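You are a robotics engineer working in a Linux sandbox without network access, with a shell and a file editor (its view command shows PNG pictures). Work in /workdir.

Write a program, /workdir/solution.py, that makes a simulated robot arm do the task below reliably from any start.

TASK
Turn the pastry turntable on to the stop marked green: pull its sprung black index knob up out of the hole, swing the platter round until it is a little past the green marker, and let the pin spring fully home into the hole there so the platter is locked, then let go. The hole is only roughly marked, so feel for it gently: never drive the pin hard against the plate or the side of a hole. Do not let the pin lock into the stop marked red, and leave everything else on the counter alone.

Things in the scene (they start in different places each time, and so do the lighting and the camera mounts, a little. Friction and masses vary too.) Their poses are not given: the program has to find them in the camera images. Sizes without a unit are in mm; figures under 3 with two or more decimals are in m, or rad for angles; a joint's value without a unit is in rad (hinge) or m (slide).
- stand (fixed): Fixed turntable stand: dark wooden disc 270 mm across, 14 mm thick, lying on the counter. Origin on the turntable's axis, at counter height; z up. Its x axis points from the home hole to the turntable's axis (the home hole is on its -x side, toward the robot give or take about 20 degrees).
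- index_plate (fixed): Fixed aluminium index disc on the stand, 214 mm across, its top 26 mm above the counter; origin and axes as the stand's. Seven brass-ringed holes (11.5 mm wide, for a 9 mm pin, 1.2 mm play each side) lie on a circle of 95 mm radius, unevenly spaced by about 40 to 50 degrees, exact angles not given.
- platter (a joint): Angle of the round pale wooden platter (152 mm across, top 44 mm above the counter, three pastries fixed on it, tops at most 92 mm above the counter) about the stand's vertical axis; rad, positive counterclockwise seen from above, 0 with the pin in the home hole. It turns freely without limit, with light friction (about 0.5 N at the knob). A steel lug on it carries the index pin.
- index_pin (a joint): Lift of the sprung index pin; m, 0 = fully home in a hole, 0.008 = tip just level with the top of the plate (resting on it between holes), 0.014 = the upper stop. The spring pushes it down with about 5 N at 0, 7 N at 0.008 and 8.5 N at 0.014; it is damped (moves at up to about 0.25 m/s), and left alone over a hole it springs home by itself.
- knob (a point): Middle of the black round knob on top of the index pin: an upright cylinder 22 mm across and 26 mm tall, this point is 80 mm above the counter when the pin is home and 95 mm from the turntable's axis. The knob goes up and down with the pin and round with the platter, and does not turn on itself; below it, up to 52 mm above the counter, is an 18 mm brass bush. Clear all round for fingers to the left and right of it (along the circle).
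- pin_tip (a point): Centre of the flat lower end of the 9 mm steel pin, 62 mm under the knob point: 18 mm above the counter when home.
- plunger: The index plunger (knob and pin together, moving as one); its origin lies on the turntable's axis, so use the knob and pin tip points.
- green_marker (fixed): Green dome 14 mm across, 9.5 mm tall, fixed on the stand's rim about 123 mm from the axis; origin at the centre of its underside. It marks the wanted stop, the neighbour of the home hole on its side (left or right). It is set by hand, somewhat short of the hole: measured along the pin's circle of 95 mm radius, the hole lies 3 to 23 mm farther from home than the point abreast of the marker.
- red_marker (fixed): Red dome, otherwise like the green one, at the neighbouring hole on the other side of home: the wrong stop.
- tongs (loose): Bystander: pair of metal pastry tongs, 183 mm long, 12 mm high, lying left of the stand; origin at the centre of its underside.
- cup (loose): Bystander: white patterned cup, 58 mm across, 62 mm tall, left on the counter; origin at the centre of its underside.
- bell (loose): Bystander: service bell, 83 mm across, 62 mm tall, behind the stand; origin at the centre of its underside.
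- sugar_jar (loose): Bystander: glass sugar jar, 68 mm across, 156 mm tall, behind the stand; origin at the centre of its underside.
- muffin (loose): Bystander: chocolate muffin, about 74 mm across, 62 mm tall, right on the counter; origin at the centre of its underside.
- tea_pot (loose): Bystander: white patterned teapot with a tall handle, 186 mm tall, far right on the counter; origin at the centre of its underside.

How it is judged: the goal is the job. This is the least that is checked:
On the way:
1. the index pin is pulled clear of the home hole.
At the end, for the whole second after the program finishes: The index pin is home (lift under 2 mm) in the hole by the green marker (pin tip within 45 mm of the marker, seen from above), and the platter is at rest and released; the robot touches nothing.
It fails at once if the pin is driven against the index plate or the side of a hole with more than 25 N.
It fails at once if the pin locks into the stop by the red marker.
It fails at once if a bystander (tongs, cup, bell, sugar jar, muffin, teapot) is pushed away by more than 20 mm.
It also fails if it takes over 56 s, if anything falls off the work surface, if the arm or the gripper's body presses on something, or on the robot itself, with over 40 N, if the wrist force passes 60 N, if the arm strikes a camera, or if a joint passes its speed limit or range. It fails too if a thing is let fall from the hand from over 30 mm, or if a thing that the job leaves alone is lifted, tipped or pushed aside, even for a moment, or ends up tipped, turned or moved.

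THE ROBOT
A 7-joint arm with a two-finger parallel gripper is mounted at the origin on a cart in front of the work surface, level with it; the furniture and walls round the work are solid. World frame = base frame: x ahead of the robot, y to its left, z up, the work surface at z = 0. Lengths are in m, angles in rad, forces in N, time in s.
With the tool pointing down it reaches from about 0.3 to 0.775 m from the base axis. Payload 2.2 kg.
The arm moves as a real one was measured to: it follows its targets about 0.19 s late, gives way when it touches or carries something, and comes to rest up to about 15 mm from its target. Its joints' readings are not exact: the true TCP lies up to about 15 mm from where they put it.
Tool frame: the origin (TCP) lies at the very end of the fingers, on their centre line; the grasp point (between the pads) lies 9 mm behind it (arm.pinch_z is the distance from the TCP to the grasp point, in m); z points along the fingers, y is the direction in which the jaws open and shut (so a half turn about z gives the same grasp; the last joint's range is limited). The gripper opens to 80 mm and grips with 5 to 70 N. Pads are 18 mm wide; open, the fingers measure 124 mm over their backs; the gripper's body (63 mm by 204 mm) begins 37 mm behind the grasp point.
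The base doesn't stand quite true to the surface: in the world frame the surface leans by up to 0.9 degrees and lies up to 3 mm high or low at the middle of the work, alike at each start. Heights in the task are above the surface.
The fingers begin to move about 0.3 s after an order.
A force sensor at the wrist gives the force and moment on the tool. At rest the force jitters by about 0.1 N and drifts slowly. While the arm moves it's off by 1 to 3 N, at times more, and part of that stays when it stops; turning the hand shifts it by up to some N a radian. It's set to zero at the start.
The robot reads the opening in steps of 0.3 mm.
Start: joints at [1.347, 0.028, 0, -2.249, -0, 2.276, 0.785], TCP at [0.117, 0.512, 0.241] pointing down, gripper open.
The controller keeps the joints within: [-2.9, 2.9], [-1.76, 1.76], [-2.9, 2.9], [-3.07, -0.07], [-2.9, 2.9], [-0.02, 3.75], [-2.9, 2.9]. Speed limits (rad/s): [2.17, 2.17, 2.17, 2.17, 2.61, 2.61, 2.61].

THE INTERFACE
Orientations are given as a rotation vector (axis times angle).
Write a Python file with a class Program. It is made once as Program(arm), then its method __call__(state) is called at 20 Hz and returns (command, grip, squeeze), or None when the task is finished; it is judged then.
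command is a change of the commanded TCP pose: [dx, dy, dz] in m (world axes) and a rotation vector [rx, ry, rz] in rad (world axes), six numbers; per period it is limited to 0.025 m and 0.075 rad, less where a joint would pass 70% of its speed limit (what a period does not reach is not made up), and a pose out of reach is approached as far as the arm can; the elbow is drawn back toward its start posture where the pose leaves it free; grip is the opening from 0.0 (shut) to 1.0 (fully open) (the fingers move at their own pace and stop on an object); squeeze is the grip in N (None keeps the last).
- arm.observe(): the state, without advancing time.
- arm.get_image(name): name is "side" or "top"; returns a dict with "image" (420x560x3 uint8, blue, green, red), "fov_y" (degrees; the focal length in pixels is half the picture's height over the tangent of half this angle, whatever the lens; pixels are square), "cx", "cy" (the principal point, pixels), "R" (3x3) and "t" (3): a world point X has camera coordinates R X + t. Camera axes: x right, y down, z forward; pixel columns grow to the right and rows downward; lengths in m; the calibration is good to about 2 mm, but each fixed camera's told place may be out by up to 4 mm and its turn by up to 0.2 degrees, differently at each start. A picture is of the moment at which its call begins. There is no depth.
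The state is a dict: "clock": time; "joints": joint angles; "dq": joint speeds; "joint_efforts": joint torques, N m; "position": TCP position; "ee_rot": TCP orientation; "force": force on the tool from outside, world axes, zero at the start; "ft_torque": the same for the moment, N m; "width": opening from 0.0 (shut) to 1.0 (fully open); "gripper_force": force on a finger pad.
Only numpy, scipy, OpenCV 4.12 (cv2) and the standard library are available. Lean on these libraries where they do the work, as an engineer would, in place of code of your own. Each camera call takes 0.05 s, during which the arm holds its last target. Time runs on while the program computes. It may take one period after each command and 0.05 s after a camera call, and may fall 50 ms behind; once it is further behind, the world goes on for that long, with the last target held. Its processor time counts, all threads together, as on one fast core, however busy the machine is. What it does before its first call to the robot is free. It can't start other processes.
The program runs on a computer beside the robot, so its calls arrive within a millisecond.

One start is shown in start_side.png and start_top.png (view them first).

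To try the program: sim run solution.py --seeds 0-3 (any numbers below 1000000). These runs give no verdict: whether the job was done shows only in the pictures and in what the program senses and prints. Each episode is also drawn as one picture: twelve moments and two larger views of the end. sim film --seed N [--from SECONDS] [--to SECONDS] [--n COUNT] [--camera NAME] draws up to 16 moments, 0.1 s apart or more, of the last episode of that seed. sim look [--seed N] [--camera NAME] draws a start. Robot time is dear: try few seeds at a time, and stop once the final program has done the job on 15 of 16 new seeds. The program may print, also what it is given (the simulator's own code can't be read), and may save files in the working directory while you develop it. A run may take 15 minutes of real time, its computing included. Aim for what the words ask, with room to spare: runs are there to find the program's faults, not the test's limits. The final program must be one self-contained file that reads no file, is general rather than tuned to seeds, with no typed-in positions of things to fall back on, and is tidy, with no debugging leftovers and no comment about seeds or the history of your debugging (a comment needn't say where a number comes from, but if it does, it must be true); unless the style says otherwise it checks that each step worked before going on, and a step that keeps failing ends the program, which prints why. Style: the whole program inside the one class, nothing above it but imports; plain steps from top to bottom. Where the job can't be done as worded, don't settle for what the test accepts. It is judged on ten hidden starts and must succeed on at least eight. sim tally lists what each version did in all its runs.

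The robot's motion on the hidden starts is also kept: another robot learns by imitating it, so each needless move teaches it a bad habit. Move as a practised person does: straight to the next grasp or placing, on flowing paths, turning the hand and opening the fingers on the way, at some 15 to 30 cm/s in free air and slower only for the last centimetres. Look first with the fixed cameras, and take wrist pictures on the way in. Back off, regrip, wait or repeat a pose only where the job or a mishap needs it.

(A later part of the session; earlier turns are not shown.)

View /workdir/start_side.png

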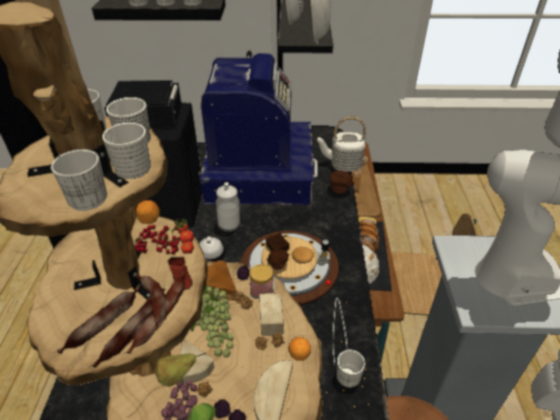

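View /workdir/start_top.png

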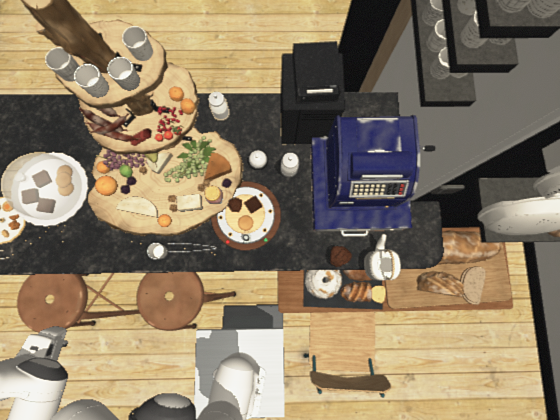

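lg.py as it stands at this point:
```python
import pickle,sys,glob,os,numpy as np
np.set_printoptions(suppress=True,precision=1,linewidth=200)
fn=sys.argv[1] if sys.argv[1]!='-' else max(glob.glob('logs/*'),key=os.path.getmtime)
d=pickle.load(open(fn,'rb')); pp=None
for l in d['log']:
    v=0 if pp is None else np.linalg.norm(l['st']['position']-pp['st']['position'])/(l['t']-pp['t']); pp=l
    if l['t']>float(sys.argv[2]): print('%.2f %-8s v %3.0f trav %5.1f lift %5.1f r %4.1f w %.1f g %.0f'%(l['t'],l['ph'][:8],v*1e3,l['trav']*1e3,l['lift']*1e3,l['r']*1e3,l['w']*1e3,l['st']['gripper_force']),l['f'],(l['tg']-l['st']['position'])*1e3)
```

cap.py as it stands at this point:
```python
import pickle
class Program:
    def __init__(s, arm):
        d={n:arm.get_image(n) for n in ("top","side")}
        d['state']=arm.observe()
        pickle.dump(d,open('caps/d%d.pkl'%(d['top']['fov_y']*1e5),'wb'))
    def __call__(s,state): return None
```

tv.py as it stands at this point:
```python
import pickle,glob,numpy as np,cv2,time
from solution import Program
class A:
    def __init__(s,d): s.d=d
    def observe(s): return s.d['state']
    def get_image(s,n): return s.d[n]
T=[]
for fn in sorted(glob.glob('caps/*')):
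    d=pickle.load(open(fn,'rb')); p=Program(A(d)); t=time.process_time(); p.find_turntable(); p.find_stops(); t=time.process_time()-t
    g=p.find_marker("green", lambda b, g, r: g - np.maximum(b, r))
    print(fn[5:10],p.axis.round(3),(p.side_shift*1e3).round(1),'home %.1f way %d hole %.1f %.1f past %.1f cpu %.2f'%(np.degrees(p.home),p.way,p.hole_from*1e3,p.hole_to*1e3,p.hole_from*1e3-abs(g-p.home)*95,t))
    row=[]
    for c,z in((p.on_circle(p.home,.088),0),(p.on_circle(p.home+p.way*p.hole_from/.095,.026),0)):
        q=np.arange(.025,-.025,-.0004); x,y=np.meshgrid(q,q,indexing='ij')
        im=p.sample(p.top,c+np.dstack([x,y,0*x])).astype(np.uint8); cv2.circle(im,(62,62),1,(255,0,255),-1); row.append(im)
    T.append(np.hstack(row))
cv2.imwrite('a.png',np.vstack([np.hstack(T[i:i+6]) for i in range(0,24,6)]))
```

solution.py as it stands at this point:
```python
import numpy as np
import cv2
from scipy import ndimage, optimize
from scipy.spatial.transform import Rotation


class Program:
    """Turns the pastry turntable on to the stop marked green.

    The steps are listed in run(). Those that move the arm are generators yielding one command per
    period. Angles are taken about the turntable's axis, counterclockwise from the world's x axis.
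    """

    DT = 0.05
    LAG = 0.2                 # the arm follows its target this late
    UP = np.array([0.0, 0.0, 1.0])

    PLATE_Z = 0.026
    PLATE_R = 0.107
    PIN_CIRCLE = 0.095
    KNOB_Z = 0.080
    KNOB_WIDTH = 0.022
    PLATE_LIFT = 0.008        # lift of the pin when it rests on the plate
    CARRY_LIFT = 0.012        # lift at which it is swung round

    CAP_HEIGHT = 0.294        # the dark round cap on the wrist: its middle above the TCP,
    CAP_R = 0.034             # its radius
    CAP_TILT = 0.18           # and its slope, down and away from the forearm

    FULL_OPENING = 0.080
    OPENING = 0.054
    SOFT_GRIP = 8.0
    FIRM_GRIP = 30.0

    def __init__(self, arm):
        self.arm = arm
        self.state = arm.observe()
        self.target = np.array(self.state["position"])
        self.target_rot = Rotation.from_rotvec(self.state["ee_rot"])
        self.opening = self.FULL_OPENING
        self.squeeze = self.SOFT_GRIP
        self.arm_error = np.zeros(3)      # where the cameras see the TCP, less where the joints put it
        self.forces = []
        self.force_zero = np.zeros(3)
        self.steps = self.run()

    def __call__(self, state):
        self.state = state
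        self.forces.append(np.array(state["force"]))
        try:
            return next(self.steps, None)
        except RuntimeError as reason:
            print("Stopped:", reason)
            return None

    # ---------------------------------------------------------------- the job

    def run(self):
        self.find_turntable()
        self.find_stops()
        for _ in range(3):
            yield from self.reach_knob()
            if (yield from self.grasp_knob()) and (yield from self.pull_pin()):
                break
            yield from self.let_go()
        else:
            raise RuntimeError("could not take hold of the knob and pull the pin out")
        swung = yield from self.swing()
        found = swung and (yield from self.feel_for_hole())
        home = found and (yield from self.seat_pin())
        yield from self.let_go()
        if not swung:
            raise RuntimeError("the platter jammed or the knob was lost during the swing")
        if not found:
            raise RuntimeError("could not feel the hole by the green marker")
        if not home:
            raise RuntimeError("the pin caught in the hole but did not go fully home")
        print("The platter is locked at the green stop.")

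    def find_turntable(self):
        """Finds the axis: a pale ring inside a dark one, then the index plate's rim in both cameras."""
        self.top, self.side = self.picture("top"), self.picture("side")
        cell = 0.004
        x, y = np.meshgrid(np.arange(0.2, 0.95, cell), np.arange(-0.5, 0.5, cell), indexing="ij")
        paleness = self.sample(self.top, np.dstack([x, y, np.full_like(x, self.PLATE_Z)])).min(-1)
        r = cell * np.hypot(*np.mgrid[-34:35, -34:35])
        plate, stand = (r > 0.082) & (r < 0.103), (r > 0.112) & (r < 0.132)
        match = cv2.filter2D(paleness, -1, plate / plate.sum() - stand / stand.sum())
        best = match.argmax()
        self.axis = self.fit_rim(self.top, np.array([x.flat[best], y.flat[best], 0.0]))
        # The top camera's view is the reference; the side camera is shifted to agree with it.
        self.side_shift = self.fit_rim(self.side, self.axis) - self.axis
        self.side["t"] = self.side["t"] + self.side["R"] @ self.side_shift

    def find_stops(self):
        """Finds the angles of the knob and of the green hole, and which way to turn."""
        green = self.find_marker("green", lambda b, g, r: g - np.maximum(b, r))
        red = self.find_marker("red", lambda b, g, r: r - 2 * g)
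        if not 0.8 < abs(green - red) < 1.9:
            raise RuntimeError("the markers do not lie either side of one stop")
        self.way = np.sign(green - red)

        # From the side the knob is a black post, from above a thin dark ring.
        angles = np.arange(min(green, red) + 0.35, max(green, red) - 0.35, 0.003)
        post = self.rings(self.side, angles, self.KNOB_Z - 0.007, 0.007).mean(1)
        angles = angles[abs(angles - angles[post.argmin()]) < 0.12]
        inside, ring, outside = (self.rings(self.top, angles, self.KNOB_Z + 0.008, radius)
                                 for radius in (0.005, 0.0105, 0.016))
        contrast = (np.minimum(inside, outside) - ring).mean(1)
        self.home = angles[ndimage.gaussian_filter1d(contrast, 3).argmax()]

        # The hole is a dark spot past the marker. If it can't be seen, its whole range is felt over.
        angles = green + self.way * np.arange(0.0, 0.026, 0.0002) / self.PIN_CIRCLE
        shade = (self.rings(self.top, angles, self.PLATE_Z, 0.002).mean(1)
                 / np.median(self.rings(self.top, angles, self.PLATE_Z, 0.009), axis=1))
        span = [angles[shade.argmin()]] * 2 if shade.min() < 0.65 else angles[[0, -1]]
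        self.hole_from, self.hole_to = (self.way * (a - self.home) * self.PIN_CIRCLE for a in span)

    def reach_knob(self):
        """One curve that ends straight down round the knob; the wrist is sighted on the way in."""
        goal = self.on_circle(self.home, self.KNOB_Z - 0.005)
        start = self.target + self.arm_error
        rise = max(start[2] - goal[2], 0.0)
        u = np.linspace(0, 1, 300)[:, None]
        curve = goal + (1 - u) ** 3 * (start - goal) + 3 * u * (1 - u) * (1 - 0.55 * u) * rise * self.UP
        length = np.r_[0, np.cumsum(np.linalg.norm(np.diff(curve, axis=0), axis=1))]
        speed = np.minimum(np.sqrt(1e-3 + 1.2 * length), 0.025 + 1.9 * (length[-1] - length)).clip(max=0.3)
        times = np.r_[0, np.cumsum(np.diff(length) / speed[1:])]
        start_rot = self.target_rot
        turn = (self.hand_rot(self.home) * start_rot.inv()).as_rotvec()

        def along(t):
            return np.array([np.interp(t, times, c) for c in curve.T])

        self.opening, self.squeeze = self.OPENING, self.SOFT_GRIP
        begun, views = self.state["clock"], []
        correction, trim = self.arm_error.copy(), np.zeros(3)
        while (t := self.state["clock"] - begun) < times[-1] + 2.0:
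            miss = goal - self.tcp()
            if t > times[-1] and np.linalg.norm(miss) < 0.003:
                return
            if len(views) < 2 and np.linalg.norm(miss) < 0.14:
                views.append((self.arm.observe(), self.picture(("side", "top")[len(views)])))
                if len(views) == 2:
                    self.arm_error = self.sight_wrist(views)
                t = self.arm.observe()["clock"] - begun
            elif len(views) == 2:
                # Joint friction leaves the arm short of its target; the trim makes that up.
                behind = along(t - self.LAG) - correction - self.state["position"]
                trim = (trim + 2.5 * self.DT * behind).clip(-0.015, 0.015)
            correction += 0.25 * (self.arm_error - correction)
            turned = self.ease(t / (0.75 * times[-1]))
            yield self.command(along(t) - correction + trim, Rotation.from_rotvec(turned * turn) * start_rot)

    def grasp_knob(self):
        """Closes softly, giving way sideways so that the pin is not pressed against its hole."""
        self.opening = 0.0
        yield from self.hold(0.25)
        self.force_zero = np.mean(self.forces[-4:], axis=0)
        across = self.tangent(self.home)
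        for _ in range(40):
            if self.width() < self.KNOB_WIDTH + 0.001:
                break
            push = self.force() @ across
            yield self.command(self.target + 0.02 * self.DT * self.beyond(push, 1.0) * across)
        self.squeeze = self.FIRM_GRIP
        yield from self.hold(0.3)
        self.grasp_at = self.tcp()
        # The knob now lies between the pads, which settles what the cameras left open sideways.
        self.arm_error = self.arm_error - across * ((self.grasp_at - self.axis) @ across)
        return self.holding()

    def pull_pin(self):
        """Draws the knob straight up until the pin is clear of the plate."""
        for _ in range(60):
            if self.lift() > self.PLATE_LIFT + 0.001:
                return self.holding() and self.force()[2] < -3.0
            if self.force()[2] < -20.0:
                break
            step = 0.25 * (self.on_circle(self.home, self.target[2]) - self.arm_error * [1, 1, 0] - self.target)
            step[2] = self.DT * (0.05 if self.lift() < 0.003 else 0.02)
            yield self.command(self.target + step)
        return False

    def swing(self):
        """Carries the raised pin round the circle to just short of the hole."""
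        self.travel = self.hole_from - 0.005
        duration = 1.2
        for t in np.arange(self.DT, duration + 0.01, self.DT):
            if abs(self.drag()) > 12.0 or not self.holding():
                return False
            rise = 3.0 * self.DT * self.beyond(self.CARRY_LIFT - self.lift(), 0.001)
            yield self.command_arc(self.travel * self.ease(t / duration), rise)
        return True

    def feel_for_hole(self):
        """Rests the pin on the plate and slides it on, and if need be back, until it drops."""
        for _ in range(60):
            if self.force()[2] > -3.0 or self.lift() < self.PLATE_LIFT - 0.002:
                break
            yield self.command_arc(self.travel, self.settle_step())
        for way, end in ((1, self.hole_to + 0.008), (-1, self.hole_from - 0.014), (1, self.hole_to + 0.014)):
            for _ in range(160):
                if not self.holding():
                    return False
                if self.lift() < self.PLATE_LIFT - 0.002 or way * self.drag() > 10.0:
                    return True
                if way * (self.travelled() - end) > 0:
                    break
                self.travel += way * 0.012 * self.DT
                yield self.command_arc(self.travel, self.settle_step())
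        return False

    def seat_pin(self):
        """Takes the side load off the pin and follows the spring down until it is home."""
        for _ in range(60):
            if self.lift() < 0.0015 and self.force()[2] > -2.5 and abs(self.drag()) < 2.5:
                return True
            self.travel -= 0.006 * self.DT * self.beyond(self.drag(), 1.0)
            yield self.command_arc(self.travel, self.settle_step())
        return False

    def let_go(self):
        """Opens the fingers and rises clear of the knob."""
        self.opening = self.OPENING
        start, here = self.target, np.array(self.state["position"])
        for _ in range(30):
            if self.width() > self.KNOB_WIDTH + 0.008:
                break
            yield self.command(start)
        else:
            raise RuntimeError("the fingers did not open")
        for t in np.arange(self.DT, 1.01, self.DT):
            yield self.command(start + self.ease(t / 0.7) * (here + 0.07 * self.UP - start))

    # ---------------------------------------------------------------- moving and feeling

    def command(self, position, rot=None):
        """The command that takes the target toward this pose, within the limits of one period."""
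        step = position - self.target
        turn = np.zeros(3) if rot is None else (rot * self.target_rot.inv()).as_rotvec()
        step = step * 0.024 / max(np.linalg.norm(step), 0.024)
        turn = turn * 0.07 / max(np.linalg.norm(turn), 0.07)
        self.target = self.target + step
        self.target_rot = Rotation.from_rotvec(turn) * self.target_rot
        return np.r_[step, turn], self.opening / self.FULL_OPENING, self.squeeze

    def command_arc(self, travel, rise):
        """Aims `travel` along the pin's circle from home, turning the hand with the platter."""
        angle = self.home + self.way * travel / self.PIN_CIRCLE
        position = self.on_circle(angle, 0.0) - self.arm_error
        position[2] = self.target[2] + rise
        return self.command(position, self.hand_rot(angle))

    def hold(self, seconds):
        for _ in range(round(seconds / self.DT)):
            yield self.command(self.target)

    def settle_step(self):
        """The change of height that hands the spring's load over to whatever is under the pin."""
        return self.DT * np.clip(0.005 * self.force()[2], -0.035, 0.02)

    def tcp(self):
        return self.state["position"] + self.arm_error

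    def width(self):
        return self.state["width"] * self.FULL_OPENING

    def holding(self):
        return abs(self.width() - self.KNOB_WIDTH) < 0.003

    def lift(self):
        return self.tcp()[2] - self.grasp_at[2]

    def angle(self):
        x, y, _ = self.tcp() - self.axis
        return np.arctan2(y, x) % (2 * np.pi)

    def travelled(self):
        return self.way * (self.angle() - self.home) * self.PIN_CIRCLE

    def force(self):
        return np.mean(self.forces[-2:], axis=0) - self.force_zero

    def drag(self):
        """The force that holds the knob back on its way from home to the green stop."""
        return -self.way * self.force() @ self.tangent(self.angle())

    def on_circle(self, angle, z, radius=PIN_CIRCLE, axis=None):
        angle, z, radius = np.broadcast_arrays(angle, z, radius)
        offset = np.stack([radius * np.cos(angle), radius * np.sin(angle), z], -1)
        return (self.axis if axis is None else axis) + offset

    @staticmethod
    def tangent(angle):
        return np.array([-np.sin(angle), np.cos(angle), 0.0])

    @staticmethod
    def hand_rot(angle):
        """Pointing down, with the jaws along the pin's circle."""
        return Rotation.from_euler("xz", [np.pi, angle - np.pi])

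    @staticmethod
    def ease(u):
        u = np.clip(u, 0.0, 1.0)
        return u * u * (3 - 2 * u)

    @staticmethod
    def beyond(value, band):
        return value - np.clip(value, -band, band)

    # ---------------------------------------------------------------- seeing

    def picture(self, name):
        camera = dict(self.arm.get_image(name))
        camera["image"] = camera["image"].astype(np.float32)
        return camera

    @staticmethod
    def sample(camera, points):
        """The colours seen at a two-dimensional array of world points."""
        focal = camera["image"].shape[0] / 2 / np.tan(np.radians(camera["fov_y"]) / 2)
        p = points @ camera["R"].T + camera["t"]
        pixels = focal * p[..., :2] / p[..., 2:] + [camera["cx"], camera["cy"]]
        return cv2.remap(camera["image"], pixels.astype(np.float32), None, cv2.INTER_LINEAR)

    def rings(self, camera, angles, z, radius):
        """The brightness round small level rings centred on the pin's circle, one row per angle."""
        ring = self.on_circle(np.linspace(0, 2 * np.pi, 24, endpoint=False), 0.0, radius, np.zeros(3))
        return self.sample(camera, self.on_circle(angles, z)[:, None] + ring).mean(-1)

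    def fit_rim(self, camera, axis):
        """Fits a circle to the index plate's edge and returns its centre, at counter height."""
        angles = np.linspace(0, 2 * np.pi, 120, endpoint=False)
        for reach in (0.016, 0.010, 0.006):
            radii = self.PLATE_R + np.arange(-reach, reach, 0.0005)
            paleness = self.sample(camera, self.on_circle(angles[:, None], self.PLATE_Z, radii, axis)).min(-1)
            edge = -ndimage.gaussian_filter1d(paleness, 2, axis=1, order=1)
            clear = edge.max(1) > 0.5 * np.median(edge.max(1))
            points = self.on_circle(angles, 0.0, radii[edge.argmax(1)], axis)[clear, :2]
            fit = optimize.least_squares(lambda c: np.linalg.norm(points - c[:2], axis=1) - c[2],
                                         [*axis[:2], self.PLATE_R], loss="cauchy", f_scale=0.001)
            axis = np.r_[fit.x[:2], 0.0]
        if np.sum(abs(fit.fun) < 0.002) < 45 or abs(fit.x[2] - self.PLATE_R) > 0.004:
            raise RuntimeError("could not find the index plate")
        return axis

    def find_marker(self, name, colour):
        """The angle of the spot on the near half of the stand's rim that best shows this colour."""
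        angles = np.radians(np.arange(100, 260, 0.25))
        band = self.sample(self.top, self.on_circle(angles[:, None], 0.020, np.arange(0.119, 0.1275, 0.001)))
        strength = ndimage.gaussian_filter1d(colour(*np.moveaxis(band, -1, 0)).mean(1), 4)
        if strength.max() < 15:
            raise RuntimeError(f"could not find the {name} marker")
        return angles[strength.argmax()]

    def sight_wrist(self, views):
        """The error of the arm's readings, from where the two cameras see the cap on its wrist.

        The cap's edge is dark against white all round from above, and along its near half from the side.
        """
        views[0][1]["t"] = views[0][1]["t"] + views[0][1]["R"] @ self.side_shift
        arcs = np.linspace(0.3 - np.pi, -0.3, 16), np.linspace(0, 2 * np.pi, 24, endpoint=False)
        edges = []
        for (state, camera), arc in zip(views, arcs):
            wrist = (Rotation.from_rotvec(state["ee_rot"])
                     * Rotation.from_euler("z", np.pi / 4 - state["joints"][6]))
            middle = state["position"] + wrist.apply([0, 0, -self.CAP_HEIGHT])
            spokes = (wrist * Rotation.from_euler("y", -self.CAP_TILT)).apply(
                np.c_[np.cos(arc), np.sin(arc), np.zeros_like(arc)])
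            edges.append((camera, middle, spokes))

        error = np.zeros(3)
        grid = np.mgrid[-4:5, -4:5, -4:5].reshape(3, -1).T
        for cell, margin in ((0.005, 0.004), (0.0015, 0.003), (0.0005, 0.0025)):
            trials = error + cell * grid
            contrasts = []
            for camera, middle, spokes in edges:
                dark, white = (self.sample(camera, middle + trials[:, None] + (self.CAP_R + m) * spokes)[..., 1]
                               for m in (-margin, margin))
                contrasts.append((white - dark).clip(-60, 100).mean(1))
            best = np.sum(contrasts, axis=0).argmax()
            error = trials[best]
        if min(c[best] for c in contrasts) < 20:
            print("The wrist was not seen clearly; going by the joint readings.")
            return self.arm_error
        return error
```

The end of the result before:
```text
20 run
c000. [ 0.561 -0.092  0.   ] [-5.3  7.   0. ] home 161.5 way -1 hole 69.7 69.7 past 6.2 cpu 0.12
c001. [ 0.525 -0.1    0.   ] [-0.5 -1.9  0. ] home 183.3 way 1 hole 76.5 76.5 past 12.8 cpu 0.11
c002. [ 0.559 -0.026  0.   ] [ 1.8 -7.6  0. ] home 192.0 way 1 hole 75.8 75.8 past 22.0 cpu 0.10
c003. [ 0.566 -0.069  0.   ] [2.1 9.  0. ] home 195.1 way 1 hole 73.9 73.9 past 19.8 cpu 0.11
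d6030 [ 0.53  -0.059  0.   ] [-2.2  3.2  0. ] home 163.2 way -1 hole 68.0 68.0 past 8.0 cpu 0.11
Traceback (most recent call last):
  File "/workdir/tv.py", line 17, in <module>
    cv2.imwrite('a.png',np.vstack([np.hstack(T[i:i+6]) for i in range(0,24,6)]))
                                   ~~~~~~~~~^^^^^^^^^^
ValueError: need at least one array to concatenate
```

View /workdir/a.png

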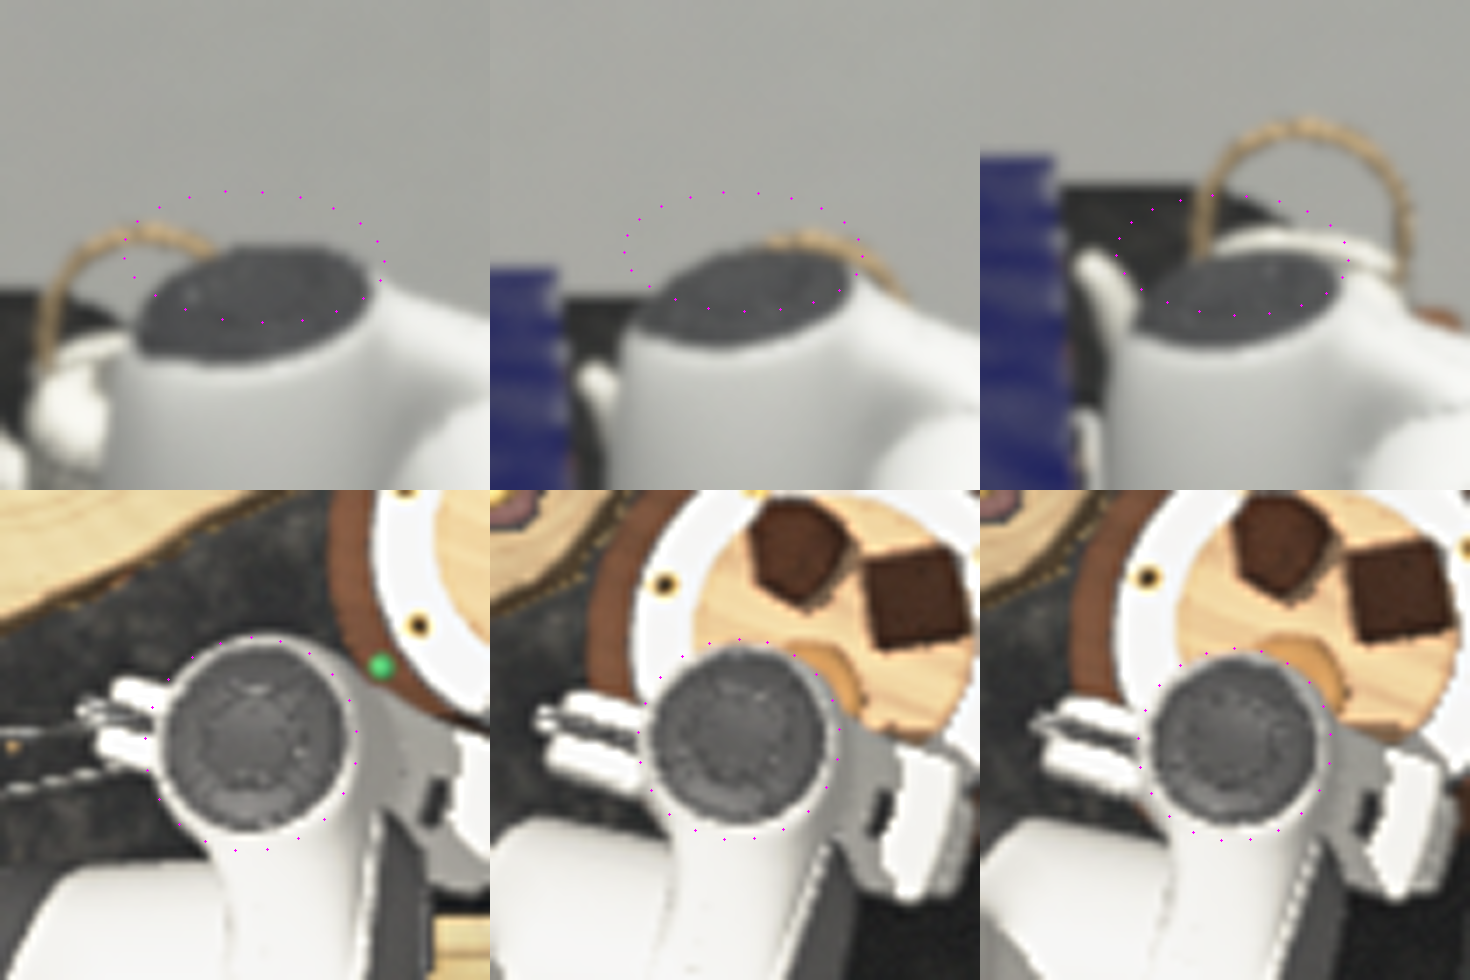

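```bash
cd /workdir; rm caps/d*; sed -i "s/d\['top'\]\['fov_y'\]\*1e5/d['top']['t'][2]*1e6/" cap.py; sim run cap.py --seeds 4-17 | tail -1; sed -i 's/range(0,24,6)/range(0,18,6)/' tv.py; python3 tv.py
```

View /workdir/a.png

```text
14 run
c000. [ 0.561 -0.092  0.   ] [-5.3  7.   0. ] home 161.5 way -1 hole 69.7 69.7 past 6.2 cpu 0.12
c001. [ 0.525 -0.1    0.   ] [-0.5 -1.9  0. ] home 183.3 way 1 hole 76.5 76.5 past 12.8 cpu 0.11
c002. [ 0.559 -0.026  0.   ] [ 1.8 -7.6  0. ] home 192.0 way 1 hole 75.8 75.8 past 22.0 cpu 0.11
c003. [ 0.566 -0.069  0.   ] [2.1 9.  0. ] home 195.1 way 1 hole 73.9 73.9 past 19.8 cpu 0.11
d1276 [ 0.523 -0.124  0.   ] [11.6  1.5  0. ] home 176.8 way -1 hole 68.9 68.9 past 10.0 cpu 0.12
d1276 [ 0.533 -0.111  0.   ] [ 4.8 -4.7  0. ] home 169.4 way 1 hole 77.7 77.7 past 14.4 cpu 0.10
d1280 [ 0.56  -0.119  0.   ] [5.7 1.1 0. ] home 181.9 way -1 hole 69.4 69.4 past 18.2 cpu 0.09
d1283 [ 0.566 -0.018  0.   ] [-2.9 -1.   0. ] home 173.3 way -1 hole 68.5 68.5 past 11.6 cpu 0.11
d1288 [ 0.544 -0.053  0.   ] [-1.3 -1.3  0. ] home 176.1 way 1 hole 75.2 75.2 past 10.8 cpu 0.10
d1291 [ 0.568 -0.104  0.   ] [ 1.2 -8.6  0. ] home 175.2 way 1 hole 75.9 75.9 past 12.0 cpu 0.10
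d1298 [ 0.539 -0.008  0.   ] [-0.9 -9.5  0. ] home 191.6 way -1 hole 69.0 69.0 past 11.2 cpu 0.11
d1304 [ 0.569 -0.095  0.   ] [-5.3 -2.8  0. ] home 190.2 way -1 hole 69.7 69.7 past 8.8 cpu 0.09
d1308 [ 0.57  -0.092  0.   ] [-3.6  7.5  0. ] home 162.4 way -1 hole 68.9 68.9 past 10.6 cpu 0.09
d1311 [ 0.525 -0.024  0.   ] [ 0.5 -1.7  0. ] home 197.4 way 1 hole 77.0 77.0 past 13.8 cpu 0.10
d1316 [ 0.575 -0.089  0.   ] [ 0.1 -2.5  0. ] home 198.1 way -1 hole 69.1 69.1 past 12.2 cpu 0.10
d1318 [ 0.553 -0.077  0.   ] [ 3.4 -1.1  0. ] home 173.9 way -1 hole 68.8 68.8 past 22.2 cpu 0.09
d1319 [ 0.578 -0.098  0.   ] [-0.9  4.2  0. ] home 165.6 way -1 hole 68.3 68.3 past 20.8 cpu 0.10
d1320 [ 0.56  -0.021  0.   ] [-0.5  2.9  0. ] home 189.9 way 1 hole 75.4 75.4 past 20.4 cpu 0.11
```

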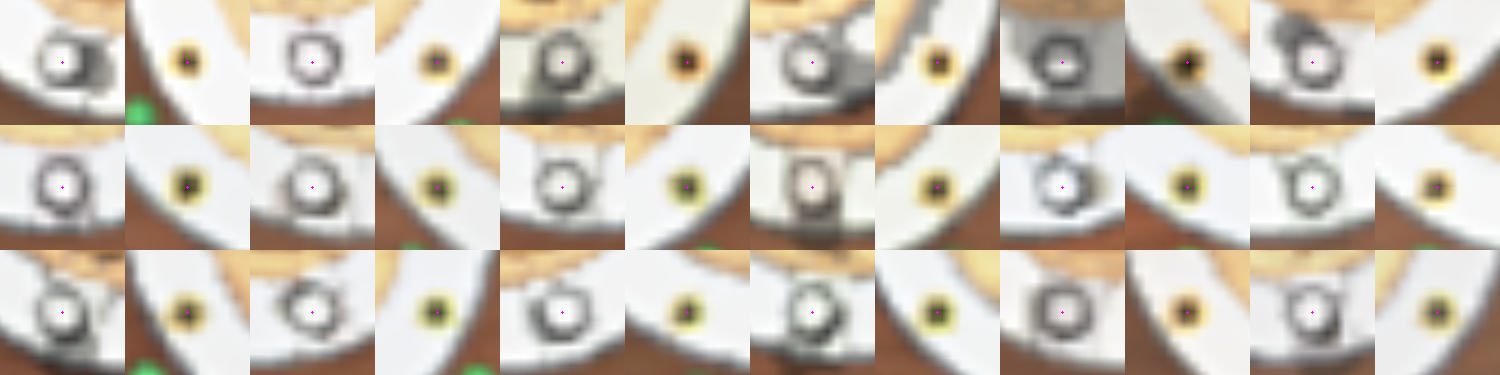

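```bash
cd /workdir; python3 - <<'E'
s=open('solution.py').read()
def rep(a,b):
    global s
    assert s.count(a)==1,a
    s=s.replace(a,b)
rep("LAG = 0.2                 #","LAG = 0.23                #")
rep("""            step[2] = self.DT * (0.05 if self.lift() < 0.003 else 0.02)
""","""            step[2] = self.carry_step()
""")
rep("""            rise = 3.0 * self.DT * self.beyond(self.CARRY_LIFT - self.lift(), 0.001)
            yield self.command_arc(self.travel * self.ease(t / duration), rise)
""","""            yield self.command_arc(self.travel * self.ease(t / duration), self.carry_step())
""")
rep("""    def settle_step(self):""","""    def carry_step(self):
        \"\"\"The change of height that brings the pin to its carrying lift, allowing for the arm's lag.\"\"\"
        before, now = self.history[-3], self.history[-1]
        speed = (now["position"][2] - before["position"][2]) / (now["clock"] - before["clock"])
        return self.DT * np.clip(5.0 * (self.CARRY_LIFT - self.lift() - 0.35 * speed), -0.03, 0.06)

    def settle_step(self):""")
rep("self.forces = []","self.history = []")
rep("""self.forces.append(np.array(state["force"]))""","self.history.append(state)")
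rep("np.mean(self.forces[-4:], axis=0)",'np.mean([s["force"] for s in self.history[-4:]], axis=0)')
rep("np.mean(self.forces[-2:], axis=0)",'np.mean([s["force"] for s in self.history[-2:]], axis=0)')
rep("""        for _ in range(60):
            if self.lift() < 0.0015 and self.force()[2] > -2.5 and abs(self.drag()) < 2.5:
                return True
""","""        self.travel = (self.travel + 2 * self.travelled()) / 3
        seated = 0
        for _ in range(60):
            seated = seated + 1 if self.lift() < 0.0015 and self.force()[2] > -2.5 else 0
            if seated >= 3:
                return True
""")
rep("CARRY_LIFT = 0.012 ","CARRY_LIFT = 0.0115")
open('solution.py','w').write(s)
E
sh mkdev.sh; sim run dev.py --seeds 1-4; python3 lg.py - 4.0
```

```text
seed 1: ran (13.3 s)
  peaks (forces smoothed over 0.04 s; joint_speed as a share of its limit): {'wrist_N': 15.3, 'joint_speed': 0.39}
  printed:
    seen [-3.   3.5 -5.5] cpu 0.024
    The platter is locked at the green stop.
    hole 75.8 75.8 way 1 home 192.0 axis [ 0.559 -0.026  0.   ] tang fix -5.6
    reach_knob     end 4.85 trav 1.3 lift -0.6 r -3.0 w 54.1 [-0.2 -1.1 -1.5] [1.8 1.1 2.1]
    grasp_knob     end 5.85 trav 5.6 lift 0.7 r 0.4 w 21.1 [-2.9 -8.5 -5.2] [1.1 0.7 0.3]
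    pull_pin       end 7.15 trav 0.8 lift 9.0 r -0.1 w 21.1 [-2.5 -0.2 -8.2] [ 1.2  1.  -0.8]
    swing          end 8.35 trav 59.9 lift 11.6 r 2.1 w 21.1 [ -8.5  -2.9 -19.6] [ 0.9  0.3 -8.1]
    feel_for_hole  end 10.05 trav 77.3 lift 6.6 r 2.5 w 21.1 [-2.1 -3.4 -9. ] [1.8 1.9 1.6]
    seat_pin       end 10.40 trav 79.8 lift -0.2 r 2.7 w 21.1 [-1.5 -3.  -6.1] [ 0.8 -0.8 -0.1]
    let_go         end 11.85 trav 86.9 lift 69.2 r -0.1 w 54.1 [-1.  -1.2 -1.3] [ 1.  -0.1  0.8]
    -              end 11.90 trav 87.0 lift 69.3 r -0.1 w 54.1 [-0.3 -0.9  0.1] [-0.3 -0.9  0.1]
seed 2: ran (11.5 s)
  peaks (forces smoothed over 0.04 s; joint_speed as a share of its limit): {'wrist_N': 11.69, 'joint_speed': 0.37}
  printed:
    seen [ 2.5  1.5 -5. ] cpu 0.020
    The platter is locked at the green stop.
    hole 73.9 73.9 way 1 home 195.1 axis [ 0.566 -0.069  0.   ] tang fix -3.4
    reach_knob     end 3.60 trav 1.8 lift 2.3 r -1.8 w 54.1 [-1.1 -1.4 -1. ] [1.7 1.2 1.6]
    grasp_knob     end 4.60 trav 3.4 lift -2.7 r -2.2 w 21.1 [-1.1 -6.6 -0.9] [2.7 1.8 5.1]
    pull_pin       end 5.45 trav 0.8 lift 8.8 r -2.4 w 21.1 [-1.7  0.2 -8.3] [2.4 1.2 4.8]
    swing          end 6.65 trav 56.1 lift 10.7 r 0.3 w 21.1 [ -4.1  -2.  -10.6] [-0.4  0.3 -7.8]
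    feel_for_hole  end 8.35 trav 74.6 lift 6.2 r 1.3 w 21.1 [-1.5 -2.1 -9.5] [1.1 1.7 0.7]
    seat_pin       end 8.60 trav 77.1 lift -0.0 r 1.5 w 21.1 [-0.3 -2.4 -6. ] [3.8 0.2 5.5]
    let_go         end 10.05 trav 84.0 lift 69.2 r -0.9 w 54.1 [-0.4 -1.2 -1.6] [0.4 0.4 0.7]
    -              end 10.10 trav 84.0 lift 69.3 r -0.9 w 54.1 [-0.3 -0.4 -0.7] [-0.3 -0.4 -0.7]
seed 3: ran (11.55 s)
  peaks (forces smoothed over 0.04 s; joint_speed as a share of its limit): {'wrist_N': 10.28, 'joint_speed': 0.42}
  printed:
    seen [-0.5 -2.  -3.5] cpu 0.024
    The platter is locked at the green stop.
    hole 76.5 76.5 way 1 home 183.3 axis [ 0.525 -0.1    0.   ] tang fix -3.5
    reach_knob     end 3.55 trav 2.0 lift 1.6 r -2.2 w 54.1 [-1.8 -1.5 -1.3] [1.9 1.  1.5]
    grasp_knob     end 4.55 trav 3.5 lift -3.7 r -2.2 w 21.1 [-0.5 -7.  -0.5] [3.1 1.1 5.9]
    pull_pin       end 5.35 trav 1.3 lift 8.6 r -2.4 w 21.1 [-1.6  0.2 -8.1] [2.9 0.9 5.5]
    swing          end 6.55 trav 60.5 lift 9.8 r -0.6 w 21.1 [-5.1 -2.1 -9.4] [-1.2  0.4 -7.4]
    feel_for_hole  end 8.25 trav 77.3 lift 7.1 r -0.1 w 21.1 [-2.2 -2.9 -8.7] [2.2 2.4 2.7]
    seat_pin       end 8.65 trav 79.7 lift -0.1 r 0.1 w 21.1 [-2.  -2.3 -5.5] [-0.4 -0.3 -0.9]
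    let_go         end 10.10 trav 87.0 lift 69.1 r -3.5 w 54.1 [-0.6 -0.6 -0.8] [0.2 0.5 1.4]
    -              end 10.15 trav 87.1 lift 69.3 r -3.4 w 54.1 [-0.3 -0.4  0.2] [-0.3 -0.4  0.2]
seed 4: ran (13.15 s)
  peaks (forces smoothed over 0.04 s; joint_speed as a share of its limit): {'wrist_N': 15.08, 'joint_speed': 0.38}
  printed:
    seen [-4.   1.5 -4.5] cpu 0.024
    The platter is locked at the green stop.
    hole 69.4 69.4 way -1 home 181.9 axis [ 0.56  -0.119  0.   ] tang fix -3.6
    reach_knob     end 4.90 trav -1.2 lift -1.2 r -2.6 w 54.1 [-1.3 -1.7 -1.4] [2.  0.6 1.3]
    grasp_knob     end 5.90 trav -3.6 lift 0.7 r 0.3 w 21.1 [-2.6 -1.4 -4.1] [0.4 5.  0.9]
    pull_pin       end 7.20 trav -0.7 lift 9.0 r -0.0 w 21.1 [-1.9 -0.2 -7.8] [1.7 1.  0.1]
    swing          end 8.40 trav 56.6 lift 14.3 r -0.4 w 21.1 [ -6.2  -2.5 -13.4] [ 1.4  0.4 -7.7]
    feel_for_hole  end 9.95 trav 71.0 lift 6.1 r -0.6 w 21.1 [-5.5 -3.2 -8.9] [0.3 0.9 2.5]
    seat_pin       end 10.25 trav 73.0 lift -0.0 r -0.4 w 21.1 [-4.1 -1.5 -5.4] [-0.1  1.4  3.4]
    let_go         end 11.70 trav 77.2 lift 68.3 r -5.3 w 54.1 [-0.9 -1.1 -0.9] [0.5 1.5 5. ]
    -              end 11.75 trav 77.2 lift 68.6 r -5.3 w 54.1 [-0.6 -0.4  0.4] [-0.6 -0.4  0.4]
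seed 1 drawn, picture: /workdir/pics/film_47_1.png
seed 2 drawn, picture: /workdir/pics/film_47_2.png
seed 3 drawn, picture: /workdir/pics/film_47_3.png
seed 4 drawn, picture: /workdir/pics/film_47_4.png
4 run
4.05 grasp_kn v   4 trav   0.4 lift  -2.0 r -2.3 w 47.8 g 0 [-0.3 -0.4 -0.1] [ 3.6 -1.  -1.6]
4.10 grasp_kn v   4 trav   0.4 lift  -2.1 r -2.3 w 43.2 g 0 [-0.2 -0.4 -0.2] [ 3.6 -1.1 -1.4]
4.15 grasp_kn v   4 trav   0.3 lift  -2.3 r -2.4 w 38.5 g 0 [-0.  -0.1 -0. ] [ 3.5 -1.2 -1.3]
4.20 grasp_kn v   4 trav   0.2 lift  -2.4 r -2.5 w 33.4 g 0 [ 0.1 -0.2  0. ] [ 3.5 -1.3 -1.2]
4.25 grasp_kn v   3 trav   0.1 lift  -2.5 r -2.5 w 28.4 g 1 [ 0.2 -0.9 -0.4] [ 3.4 -1.4 -1.1]
4.30 grasp_kn v   9 trav   0.6 lift  -2.6 r -2.5 w 23.6 g 4 [ 1.1 -6.6 -0.9] [ 4.1 -3.6 -1. ]
4.35 grasp_kn v  38 trav   2.6 lift  -2.6 r -2.3 w 21.6 g 8 [-1.1 -0.1 -0.5] [ 3.8 -1.7 -1. ]
4.40 grasp_kn v   4 trav   2.8 lift  -2.7 r -2.3 w 21.1 g 30 [2.7 0.7 4.4] [ 3.7 -1.5 -0.9]
4.45 grasp_kn v   4 trav   2.9 lift  -2.7 r -2.3 w 21.1 g 30 [2.4 1.6 4.7] [ 3.7 -1.3 -0.9]
4.50 grasp_kn v   3 trav   3.1 lift  -2.7 r -2.2 w 21.1 g 30 [2.4 1.8 5.1] [ 3.6 -1.2 -0.9]
4.55 grasp_kn v   3 trav   3.2 lift  -2.7 r -2.2 w 21.1 g 30 [2.1 1.4 4.6] [ 3.6 -1.  -0.9]
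4.60 grasp_kn v   2 trav   3.4 lift  -2.7 r -2.2 w 21.1 g 30 [2.2 1.4 4.7] [ 3.6 -0.9 -0.9]
4.65 pull_pin v   3 trav   0.0 lift   0.0 r -2.3 w 21.1 g 30 [2.1 1.1 4.6] [ 2.1 -0.7  2. ]
4.70 pull_pin v   2 trav   0.1 lift  -0.0 r -2.3 w 21.1 g 30 [2.4 1.2 4.8] [ 1.  -0.6  4.9]
4.75 pull_pin v   3 trav   0.3 lift   0.0 r -2.2 w 21.1 g 30 [1.5 1.2 3.4] [ 0.2 -0.4  7.7]
4.80 pull_pin v   3 trav   0.4 lift   0.1 r -2.2 w 21.1 g 30 [-0.   0.8  0.8] [-0.4 -0.3 10.5]
4.85 pull_pin v   1 trav   0.4 lift   0.1 r -2.3 w 21.1 g 30 [-0.7  0.5 -1.4] [-0.9 -0.3 13.1]
4.90 pull_pin v   1 trav   0.4 lift   0.2 r -2.3 w 21.1 g 30 [-1.1  0.4 -3.2] [-1.3 -0.3 15.8]
4.95 pull_pin v   1 trav   0.4 lift   0.3 r -2.3 w 21.1 g 30 [-1.7  0.2 -5.2] [-1.6 -0.2 18.4]
5.00 pull_pin v   2 trav   0.4 lift   0.4 r -2.3 w 21.1 g 30 [-1.7  0.2 -6.2] [-1.8 -0.2 21. ]
5.05 pull_pin v   6 trav   0.5 lift   0.6 r -2.4 w 21.1 g 30 [ 0.3  0.9 -6.1] [-2.1 -0.2 23.2]
5.10 pull_pin v   9 trav   0.7 lift   1.0 r -2.5 w 21.1 g 30 [ 0.1  0.7 -6.7] [-2.2 -0.  24.8]
5.15 pull_pin v  14 trav   0.7 lift   1.7 r -2.5 w 21.1 g 30 [ 0.4  0.7 -7. ] [-2.3  0.1 25.6]
5.20 pull_pin v  21 trav   0.8 lift   2.8 r -2.5 w 21.1 g 30 [ 0.1  0.9 -7.7] [-2.4  0.1 25.2]
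5.25 pull_pin v  27 trav   0.8 lift   4.1 r -2.4 w 21.1 g 30 [ 0.1  0.8 -7.7] [-2.4  0.1 23.6]
5.30 pull_pin v  30 trav   0.8 lift   5.6 r -2.4 w 21.1 g 30 [ 0.2  0.9 -8.3] [-2.5  0.1 21.1]
5.35 pull_pin v  28 trav   0.8 lift   7.0 r -2.4 w 21.1 g 30 [ 0.2  0.8 -8.1] [-2.5  0.1 18.2]
5.40 pull_pin v  23 trav   0.8 lift   8.1 r -2.4 w 21.1 g 30 [ 0.1  0.9 -8.1] [-2.5  0.2 15.7]
5.45 pull_pin v  14 trav   0.8 lift   8.8 r -2.4 w 21.1 g 30 [-0.5  0.3 -8.1] [-2.5  0.2 14.1]
5.50 swing    v   5 trav   0.8 lift   9.1 r -2.4 w 21.1 g 30 [-0.4  0.3 -8. ] [-2.4 -0.2 13.7]
5.55 swing    v   2 trav   0.8 lift   9.0 r -2.3 w 21.1 g 30 [-1.4 -0.4 -8.3] [-2.1 -1.2 14.2]
5.60 swing    v   2 trav   0.8 lift   8.9 r -2.3 w 21.1 g 30 [-2.1 -0.2 -8.2] [-1.6 -2.7 15.1]
5.65 swing    v   2 trav   0.7 lift   8.8 r -2.2 w 21.1 g 30 [-2.8 -0.4 -8.3] [-0.9 -4.8 16. ]
5.70 swing    v   2 trav   0.7 lift   8.7 r -2.2 w 21.1 g 30 [-3.4 -0.6 -7.8] [ 0.  -7.2 17. ]
5.75 swing    v   2 trav   0.8 lift   8.7 r -2.2 w 21.1 g 30 [-2.7 -0.5 -8. ] [  1.  -10.   17.8]
5.80 swing    v   9 trav   1.3 lift   8.7 r -2.2 w 21.1 g 30 [-2.8 -0.6 -8.1] [  2.2 -12.7  18.4]
5.85 swing    v  23 trav   2.4 lift   9.0 r -2.2 w 21.1 g 30 [-2.4 -0.9 -8.4] [  3.5 -15.   18.6]
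5.90 swing    v  38 trav   4.3 lift   9.4 r -2.1 w 21.1 g 30 [-2.7 -0.7 -8.6] [  4.8 -16.7  18. ]
5.95 swing    v  50 trav   6.8 lift  10.1 r -2.0 w 21.1 g 30 [-2.6 -0.3 -9.3] [  6.1 -17.9  16.8]
6.00 swing    v  59 trav   9.8 lift  10.9 r -1.9 w 21.1 g 30 [-2.9 -0.7 -9.4] [  7.5 -18.8  14.8]
6.05 swing    v  65 trav  12.9 lift  11.9 r -1.8 w 21.1 g 30 [-2.8 -0.3 -9. ] [  8.9 -19.4  12.4]
6.10 swing    v  70 trav  16.3 lift  13.0 r -1.6 w 21.1 g 30 [ -3.5  -0.9 -10. ] [ 10.3 -19.7   9.8]
6.15 swing    v  74 trav  19.9 lift  13.9 r -1.4 w 21.1 g 30 [-3.9 -0.9 -9.8] [ 11.6 -19.7   7.3]
6.20 swing    v  73 trav  23.6 lift  14.5 r -1.4 w 21.1 g 30 [ -4.1  -0.1 -10.6] [ 12.7 -19.5   5.3]
6.25 swing    v  63 trav  26.8 lift  14.1 r -1.3 w 21.1 g 30 [-2.4 -1.6 -9. ] [ 14.  -19.6   4.8]
6.30 swing    v  77 trav  30.6 lift  13.6 r -1.1 w 21.1 g 30 [-3.4 -2.  -9.1] [ 14.8 -18.7   5.5]
6.35 swing    v  82 trav  34.7 lift  12.9 r -0.9 w 21.1 g 30 [-3.3 -0.4 -8.5] [ 15.2 -17.5   6.9]
6.40 swing    v  82 trav  38.7 lift  12.1 r -0.7 w 21.1 g 30 [-2.  -1.3 -8.5] [ 15.3 -16.1   8.9]
6.45 swing    v  79 trav  42.6 lift  11.3 r -0.5 w 21.1 g 30 [-2.4 -1.6 -7.9] [ 15.1 -14.6  11.3]
6.50 swing    v  76 trav  46.4 lift  10.6 r -0.3 w 21.1 g 30 [-1.5 -1.7 -8.5] [ 14.5 -12.9  13.4]
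6.55 swing    v  71 trav  50.0 lift  10.3 r -0.1 w 21.1 g 30 [-2.  -1.9 -8.8] [ 13.5 -11.2  14.8]
6.60 swing    v  65 trav  53.2 lift  10.3 r  0.1 w 21.1 g 30 [-0.6 -1.5 -9.1] [12.1 -9.4 15.4]
6.65 swing    v  59 trav  56.1 lift  10.7 r  0.3 w 21.1 g 30 [-0.8 -1.4 -9.6] [10.4 -7.5 14.9]
6.70 feel_for v  51 trav  58.6 lift  11.2 r  0.5 w 21.1 g 30 [-1.4 -1.5 -9.5] [ 8.6 -5.7 12.6]
6.75 feel_for v  42 trav  60.6 lift  11.8 r  0.6 w 21.1 g 30 [-1.5 -1.5 -9.1] [ 7.1 -4.4 10.3]
6.80 feel_for v  31 trav  62.0 lift  12.3 r  0.7 w 21.1 g 30 [-1.3 -1.6 -9.1] [ 6.  -3.4  8.1]
6.85 feel_for v  19 trav  63.0 lift  12.3 r  0.7 w 21.1 g 30 [-0.7 -1.6 -8.3] [ 5.3 -2.8  6.3]
6.90 feel_for v  12 trav  63.4 lift  12.0 r  0.8 w 21.1 g 30 [-0.8 -1.5 -8.3] [ 4.9 -2.5  4.9]
6.95 feel_for v  14 trav  63.6 lift  11.3 r  0.8 w 21.1 g 30 [-0.8 -1.7 -8.2] [ 4.8 -2.3  3.8]
7.00 feel_for v  17 trav  63.7 lift  10.5 r  0.8 w 21.1 g 30 [-0.8 -2.  -7.9] [ 4.7 -2.3  2.8]
7.05 feel_for v  19 trav  63.8 lift   9.5 r  0.8 w 21.1 g 30 [-0.6 -1.9 -7.5] [ 4.6 -2.2  2. ]
7.10 feel_for v  20 trav  63.9 lift   8.5 r  0.9 w 21.1 g 30 [-0.5 -1.7 -7.2] [ 4.6 -2.1  1.3]
7.15 feel_for v  11 trav  64.1 lift   8.0 r  0.8 w 21.1 g 30 [ 0.9 -0.2 -2.7] [ 4.4 -2.1  0.6]
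7.20 feel_for v   2 trav  64.2 lift   8.0 r  0.9 w 21.1 g 30 [ 0.3 -0.3 -2.8] [ 4.8 -2.3 -0.1]
7.25 feel_for v   0 trav  64.2 lift   8.0 r  0.9 w 21.1 g 30 [ 0.2  0.1 -2.6] [ 5.4 -2.6 -0.8]
7.30 feel_for v   0 trav  64.2 lift   8.0 r  0.9 w 21.1 g 30 [ 0.1  0.2 -1.7] [ 5.9 -2.9 -1.3]
7.35 feel_for v   1 trav  64.2 lift   8.0 r  0.9 w 21.1 g 30 [ 0.2  0.9 -1.1] [ 6.3 -3.2 -1.6]
7.40 feel_for v   1 trav  64.2 lift   8.0 r  0.9 w 21.1 g 30 [ 0.4  1.4 -0.4] [ 6.8 -3.5 -1.8]
7.45 feel_for v   4 trav  64.4 lift   8.0 r  0.9 w 21.1 g 30 [ 0.2  0.9 -1.2] [ 7.2 -3.7 -2. ]
7.50 feel_for v   9 trav  64.9 lift   8.0 r  0.9 w 21.1 g 30 [ 0.3  0.8 -0.7] [ 7.4 -3.8 -2.2]
7.55 feel_for v  11 trav  65.4 lift   7.9 r  0.9 w 21.1 g 30 [ 0.4  0.7 -0.3] [ 7.5 -3.7 -2.4]
7.60 feel_for v  11 trav  66.0 lift   7.9 r  0.9 w 21.1 g 30 [0.3 0.8 0. ] [ 7.5 -3.7 -2.4]
7.65 feel_for v  11 trav  66.6 lift   7.9 r  1.0 w 21.1 g 30 [ 0.7  0.8 -0.2] [ 7.6 -3.6 -2.4]
7.70 feel_for v  11 trav  67.1 lift   7.9 r  1.0 w 21.1 g 30 [ 0.2  1.1 -0. ] [ 7.6 -3.6 -2.4]
7.75 feel_for v  12 trav  67.7 lift   7.9 r  1.0 w 21.1 g 30 [ 0.5  1.1 -0.2] [ 7.7 -3.5 -2.4]
7.80 feel_for v  12 trav  68.3 lift   7.9 r  1.0 w 21.1 g 30 [0.5 1.3 0.5] [ 7.7 -3.5 -2.4]
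7.85 feel_for v  12 trav  68.9 lift   7.9 r  1.1 w 21.1 g 30 [0.7 1.2 0.1] [ 7.8 -3.4 -2.3]
7.90 feel_for v  11 trav  69.4 lift   7.9 r  1.1 w 21.1 g 30 [1.1 1.7 0.1] [ 7.9 -3.4 -2.3]
7.95 feel_for v  11 trav  70.0 lift   7.9 r  1.1 w 21.1 g 30 [0.9 1.4 0.3] [ 7.9 -3.3 -2.2]
8.00 feel_for v  12 trav  70.6 lift   7.8 r  1.1 w 21.1 g 30 [0.7 1.2 0.3] [ 8.  -3.3 -2.1]
8.05 feel_for v  12 trav  71.2 lift   7.8 r  1.2 w 21.1 g 30 [0.3 1.4 0.7] [ 8.  -3.2 -2. ]
8.10 feel_for v  11 trav  71.7 lift   7.7 r  1.2 w 21.1 g 30 [0.7 1.2 0.7] [ 8.1 -3.2 -1.7]
8.15 feel_for v  11 trav  72.2 lift   7.7 r  1.2 w 21.1 g 30 [0.7 0.7 0.1] [ 8.2 -3.1 -1.6]
8.20 feel_for v  12 trav  72.8 lift   7.6 r  1.2 w 21.1 g 30 [0.7 0.7 0. ] [ 8.2 -3.1 -1.5]
8.25 feel_for v  13 trav  73.4 lift   7.5 r  1.2 w 21.1 g 30 [ 0.5  1.5 -0.3] [ 8.3 -3.  -1.4]
8.30 feel_for v  13 trav  74.0 lift   7.2 r  1.3 w 21.1 g 30 [ 0.5  0.7 -1.5] [ 8.3 -2.9 -1.3]
8.35 feel_for v  23 trav  74.6 lift   6.2 r  1.3 w 21.1 g 30 [-0.1 -2.1 -6.1] [ 8.4 -2.8 -1.3]
8.40 seat_pin v  36 trav  75.3 lift   4.6 r  1.4 w 21.1 g 30 [-0.1 -2.2 -6. ] [ 3.3 -0.2 -1.2]
8.45 seat_pin v  38 trav  76.1 lift   2.9 r  1.4 w 21.1 g 30 [ 0.3 -2.4 -5.9] [ 3.  0. -1.]
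8.50 seat_pin v  35 trav  76.7 lift   1.3 r  1.5 w 21.1 g 30 [-0.3 -1.9 -5.5] [ 2.7  0.2 -0.8]
8.55 seat_pin v  30 trav  76.7 lift  -0.2 r  1.5 w 21.1 g 30 [ 3.8 -0.2  5.5] [2.8 0.2 0.7]
8.60 seat_pin v   9 trav  77.1 lift  -0.0 r  1.5 w 21.1 g 30 [ 2.1  0.2 -1.1] [2.5 0.4 1.1]
8.65 let_go   v   1 trav  77.1 lift  -0.1 r  1.6 w 21.1 g 30 [ 0.3  0.2 -1.3] [2.5 0.5 1.1]
8.70 let_go   v   0 trav  77.1 lift  -0.1 r  1.6 w 21.1 g 30 [ 0.4  0.2 -1.1] [2.5 0.5 1.1]
8.75 let_go   v   0 trav  77.1 lift  -0.1 r  1.6 w 21.1 g 30 [ 0.4  0.4 -1.1] [2.5 0.5 1.1]
8.80 let_go   v   0 trav  77.1 lift  -0.1 r  1.6 w 21.1 g 30 [ 0.4  0.4 -1.2] [2.5 0.5 1.1]
8.85 let_go   v   0 trav  77.1 lift  -0.1 r  1.6 w 21.1 g 30 [ 0.2  0.3 -1.2] [2.5 0.5 1.1]
8.90 let_go   v   0 trav  77.1 lift  -0.1 r  1.6 w 21.1 g 30 [ 0.2  0.2 -1.3] [2.5 0.5 1.1]
8.95 let_go   v   0 trav  77.1 lift  -0.1 r  1.6 w 21.1 g 30 [ 0.3  0.3 -1.2] [2.5 0.5 1.1]
9.00 let_go   v   2 trav  77.1 lift  -0.0 r  1.5 w 23.4 g 0 [ 0.  -0.  -0.4] [2.4 0.4 1.1]
9.05 let_go   v   4 trav  77.2 lift   0.1 r  1.3 w 27.4 g 0 [ 0.1 -0.4 -0.4] [2.2 0.3 1. ]
9.10 let_go   v   4 trav  77.4 lift   0.2 r  1.2 w 31.9 g 0 [-0.1 -0.2 -0.3] [2.  0.3 1.9]
9.15 let_go   v   3 trav  77.4 lift   0.2 r  1.1 w 36.7 g 0 [ 0.  -0.5 -0.4] [1.8 0.2 4.6]
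9.20 let_go   v   2 trav  77.5 lift   0.3 r  1.0 w 41.7 g 0 [-0.1 -0.2 -0.5] [1.6 0.1 8.9]
9.25 let_go   v   3 trav  77.6 lift   0.3 r  1.0 w 46.8 g 0 [-0.  -0.3 -0.6] [ 1.3  0.1 14.4]
9.30 let_go   v   8 trav  77.9 lift   0.6 r  0.9 w 51.0 g 0 [ 0.1 -0.3 -0.7] [ 0.7  0.1 20.6]
9.35 let_go   v  18 trav  78.5 lift   1.2 r  0.8 w 53.1 g 0 [-0.4 -0.4 -0.7] [-0.2  0.3 27. ]
9.40 let_go   v  35 trav  79.5 lift   2.6 r  0.6 w 53.6 g 0 [-0.3 -0.1 -0.8] [-1.4  0.5 32.9]
9.45 let_go   v  55 trav  80.6 lift   5.1 r  0.4 w 53.8 g 0 [-0.2 -0.4 -1.1] [-2.7  0.7 37.7]
9.50 let_go   v  76 trav  81.3 lift   8.9 r  0.2 w 54.1 g 0 [ 0.1 -0.5 -1.6] [-3.7  0.9 41. ]
9.55 let_go   v 101 trav  81.9 lift  13.9 r  0.0 w 54.1 g 0 [-0.3 -0.5 -1.5] [-4.5  0.9 42.4]
9.60 let_go   v 125 trav  82.4 lift  20.2 r -0.1 w 54.1 g 0 [ 0.3 -0.9 -1.3] [-5.3  1.  41.6]
9.65 let_go   v 143 trav  82.9 lift  27.3 r -0.3 w 54.1 g 0 [ 0.1 -1.2 -0.4] [-5.9  1.  38.8]
9.70 let_go   v 154 trav  83.2 lift  35.0 r -0.4 w 54.1 g 0 [ 0.1 -1.1 -0.3] [-6.4  1.  33.9]
9.75 let_go   v 155 trav  83.4 lift  42.7 r -0.6 w 54.1 g 0 [ 0.1 -0.8 -0.3] [-6.6  0.9 27.2]
9.80 let_go   v 147 trav  83.5 lift  50.1 r -0.7 w 54.1 g 0 [ 0.2 -0.7 -0.1] [-6.8  0.9 19.9]
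9.85 let_go   v 131 trav  83.6 lift  56.6 r -0.7 w 54.1 g 0 [-0.2 -0.4  0.1] [-6.9  0.8 13.3]
9.90 let_go   v 107 trav  83.7 lift  61.9 r -0.8 w 54.1 g 0 [ 0.  -0.4  0.3] [-7.   0.8  8. ]
9.95 let_go   v  78 trav  83.8 lift  65.8 r -0.9 w 54.1 g 0 [-0.1 -0.3  0.3] [-7.1  0.8  4.1]
10.00 let_go   v  47 trav  83.9 lift  68.2 r -0.9 w 54.1 g 0 [-0.1 -0.1  0.7] [-7.3  0.8  1.7]
10.05 let_go   v  21 trav  84.0 lift  69.2 r -0.9 w 54.1 g 0 [-0.1 -0.4  0.5] [-7.3  0.8  0.7]
10.10 -        v   2 trav  84.0 lift  69.3 r -0.9 w 54.1 g 0 [-0.3 -0.4 -0.7] [-7.3  0.8  0.6]
```

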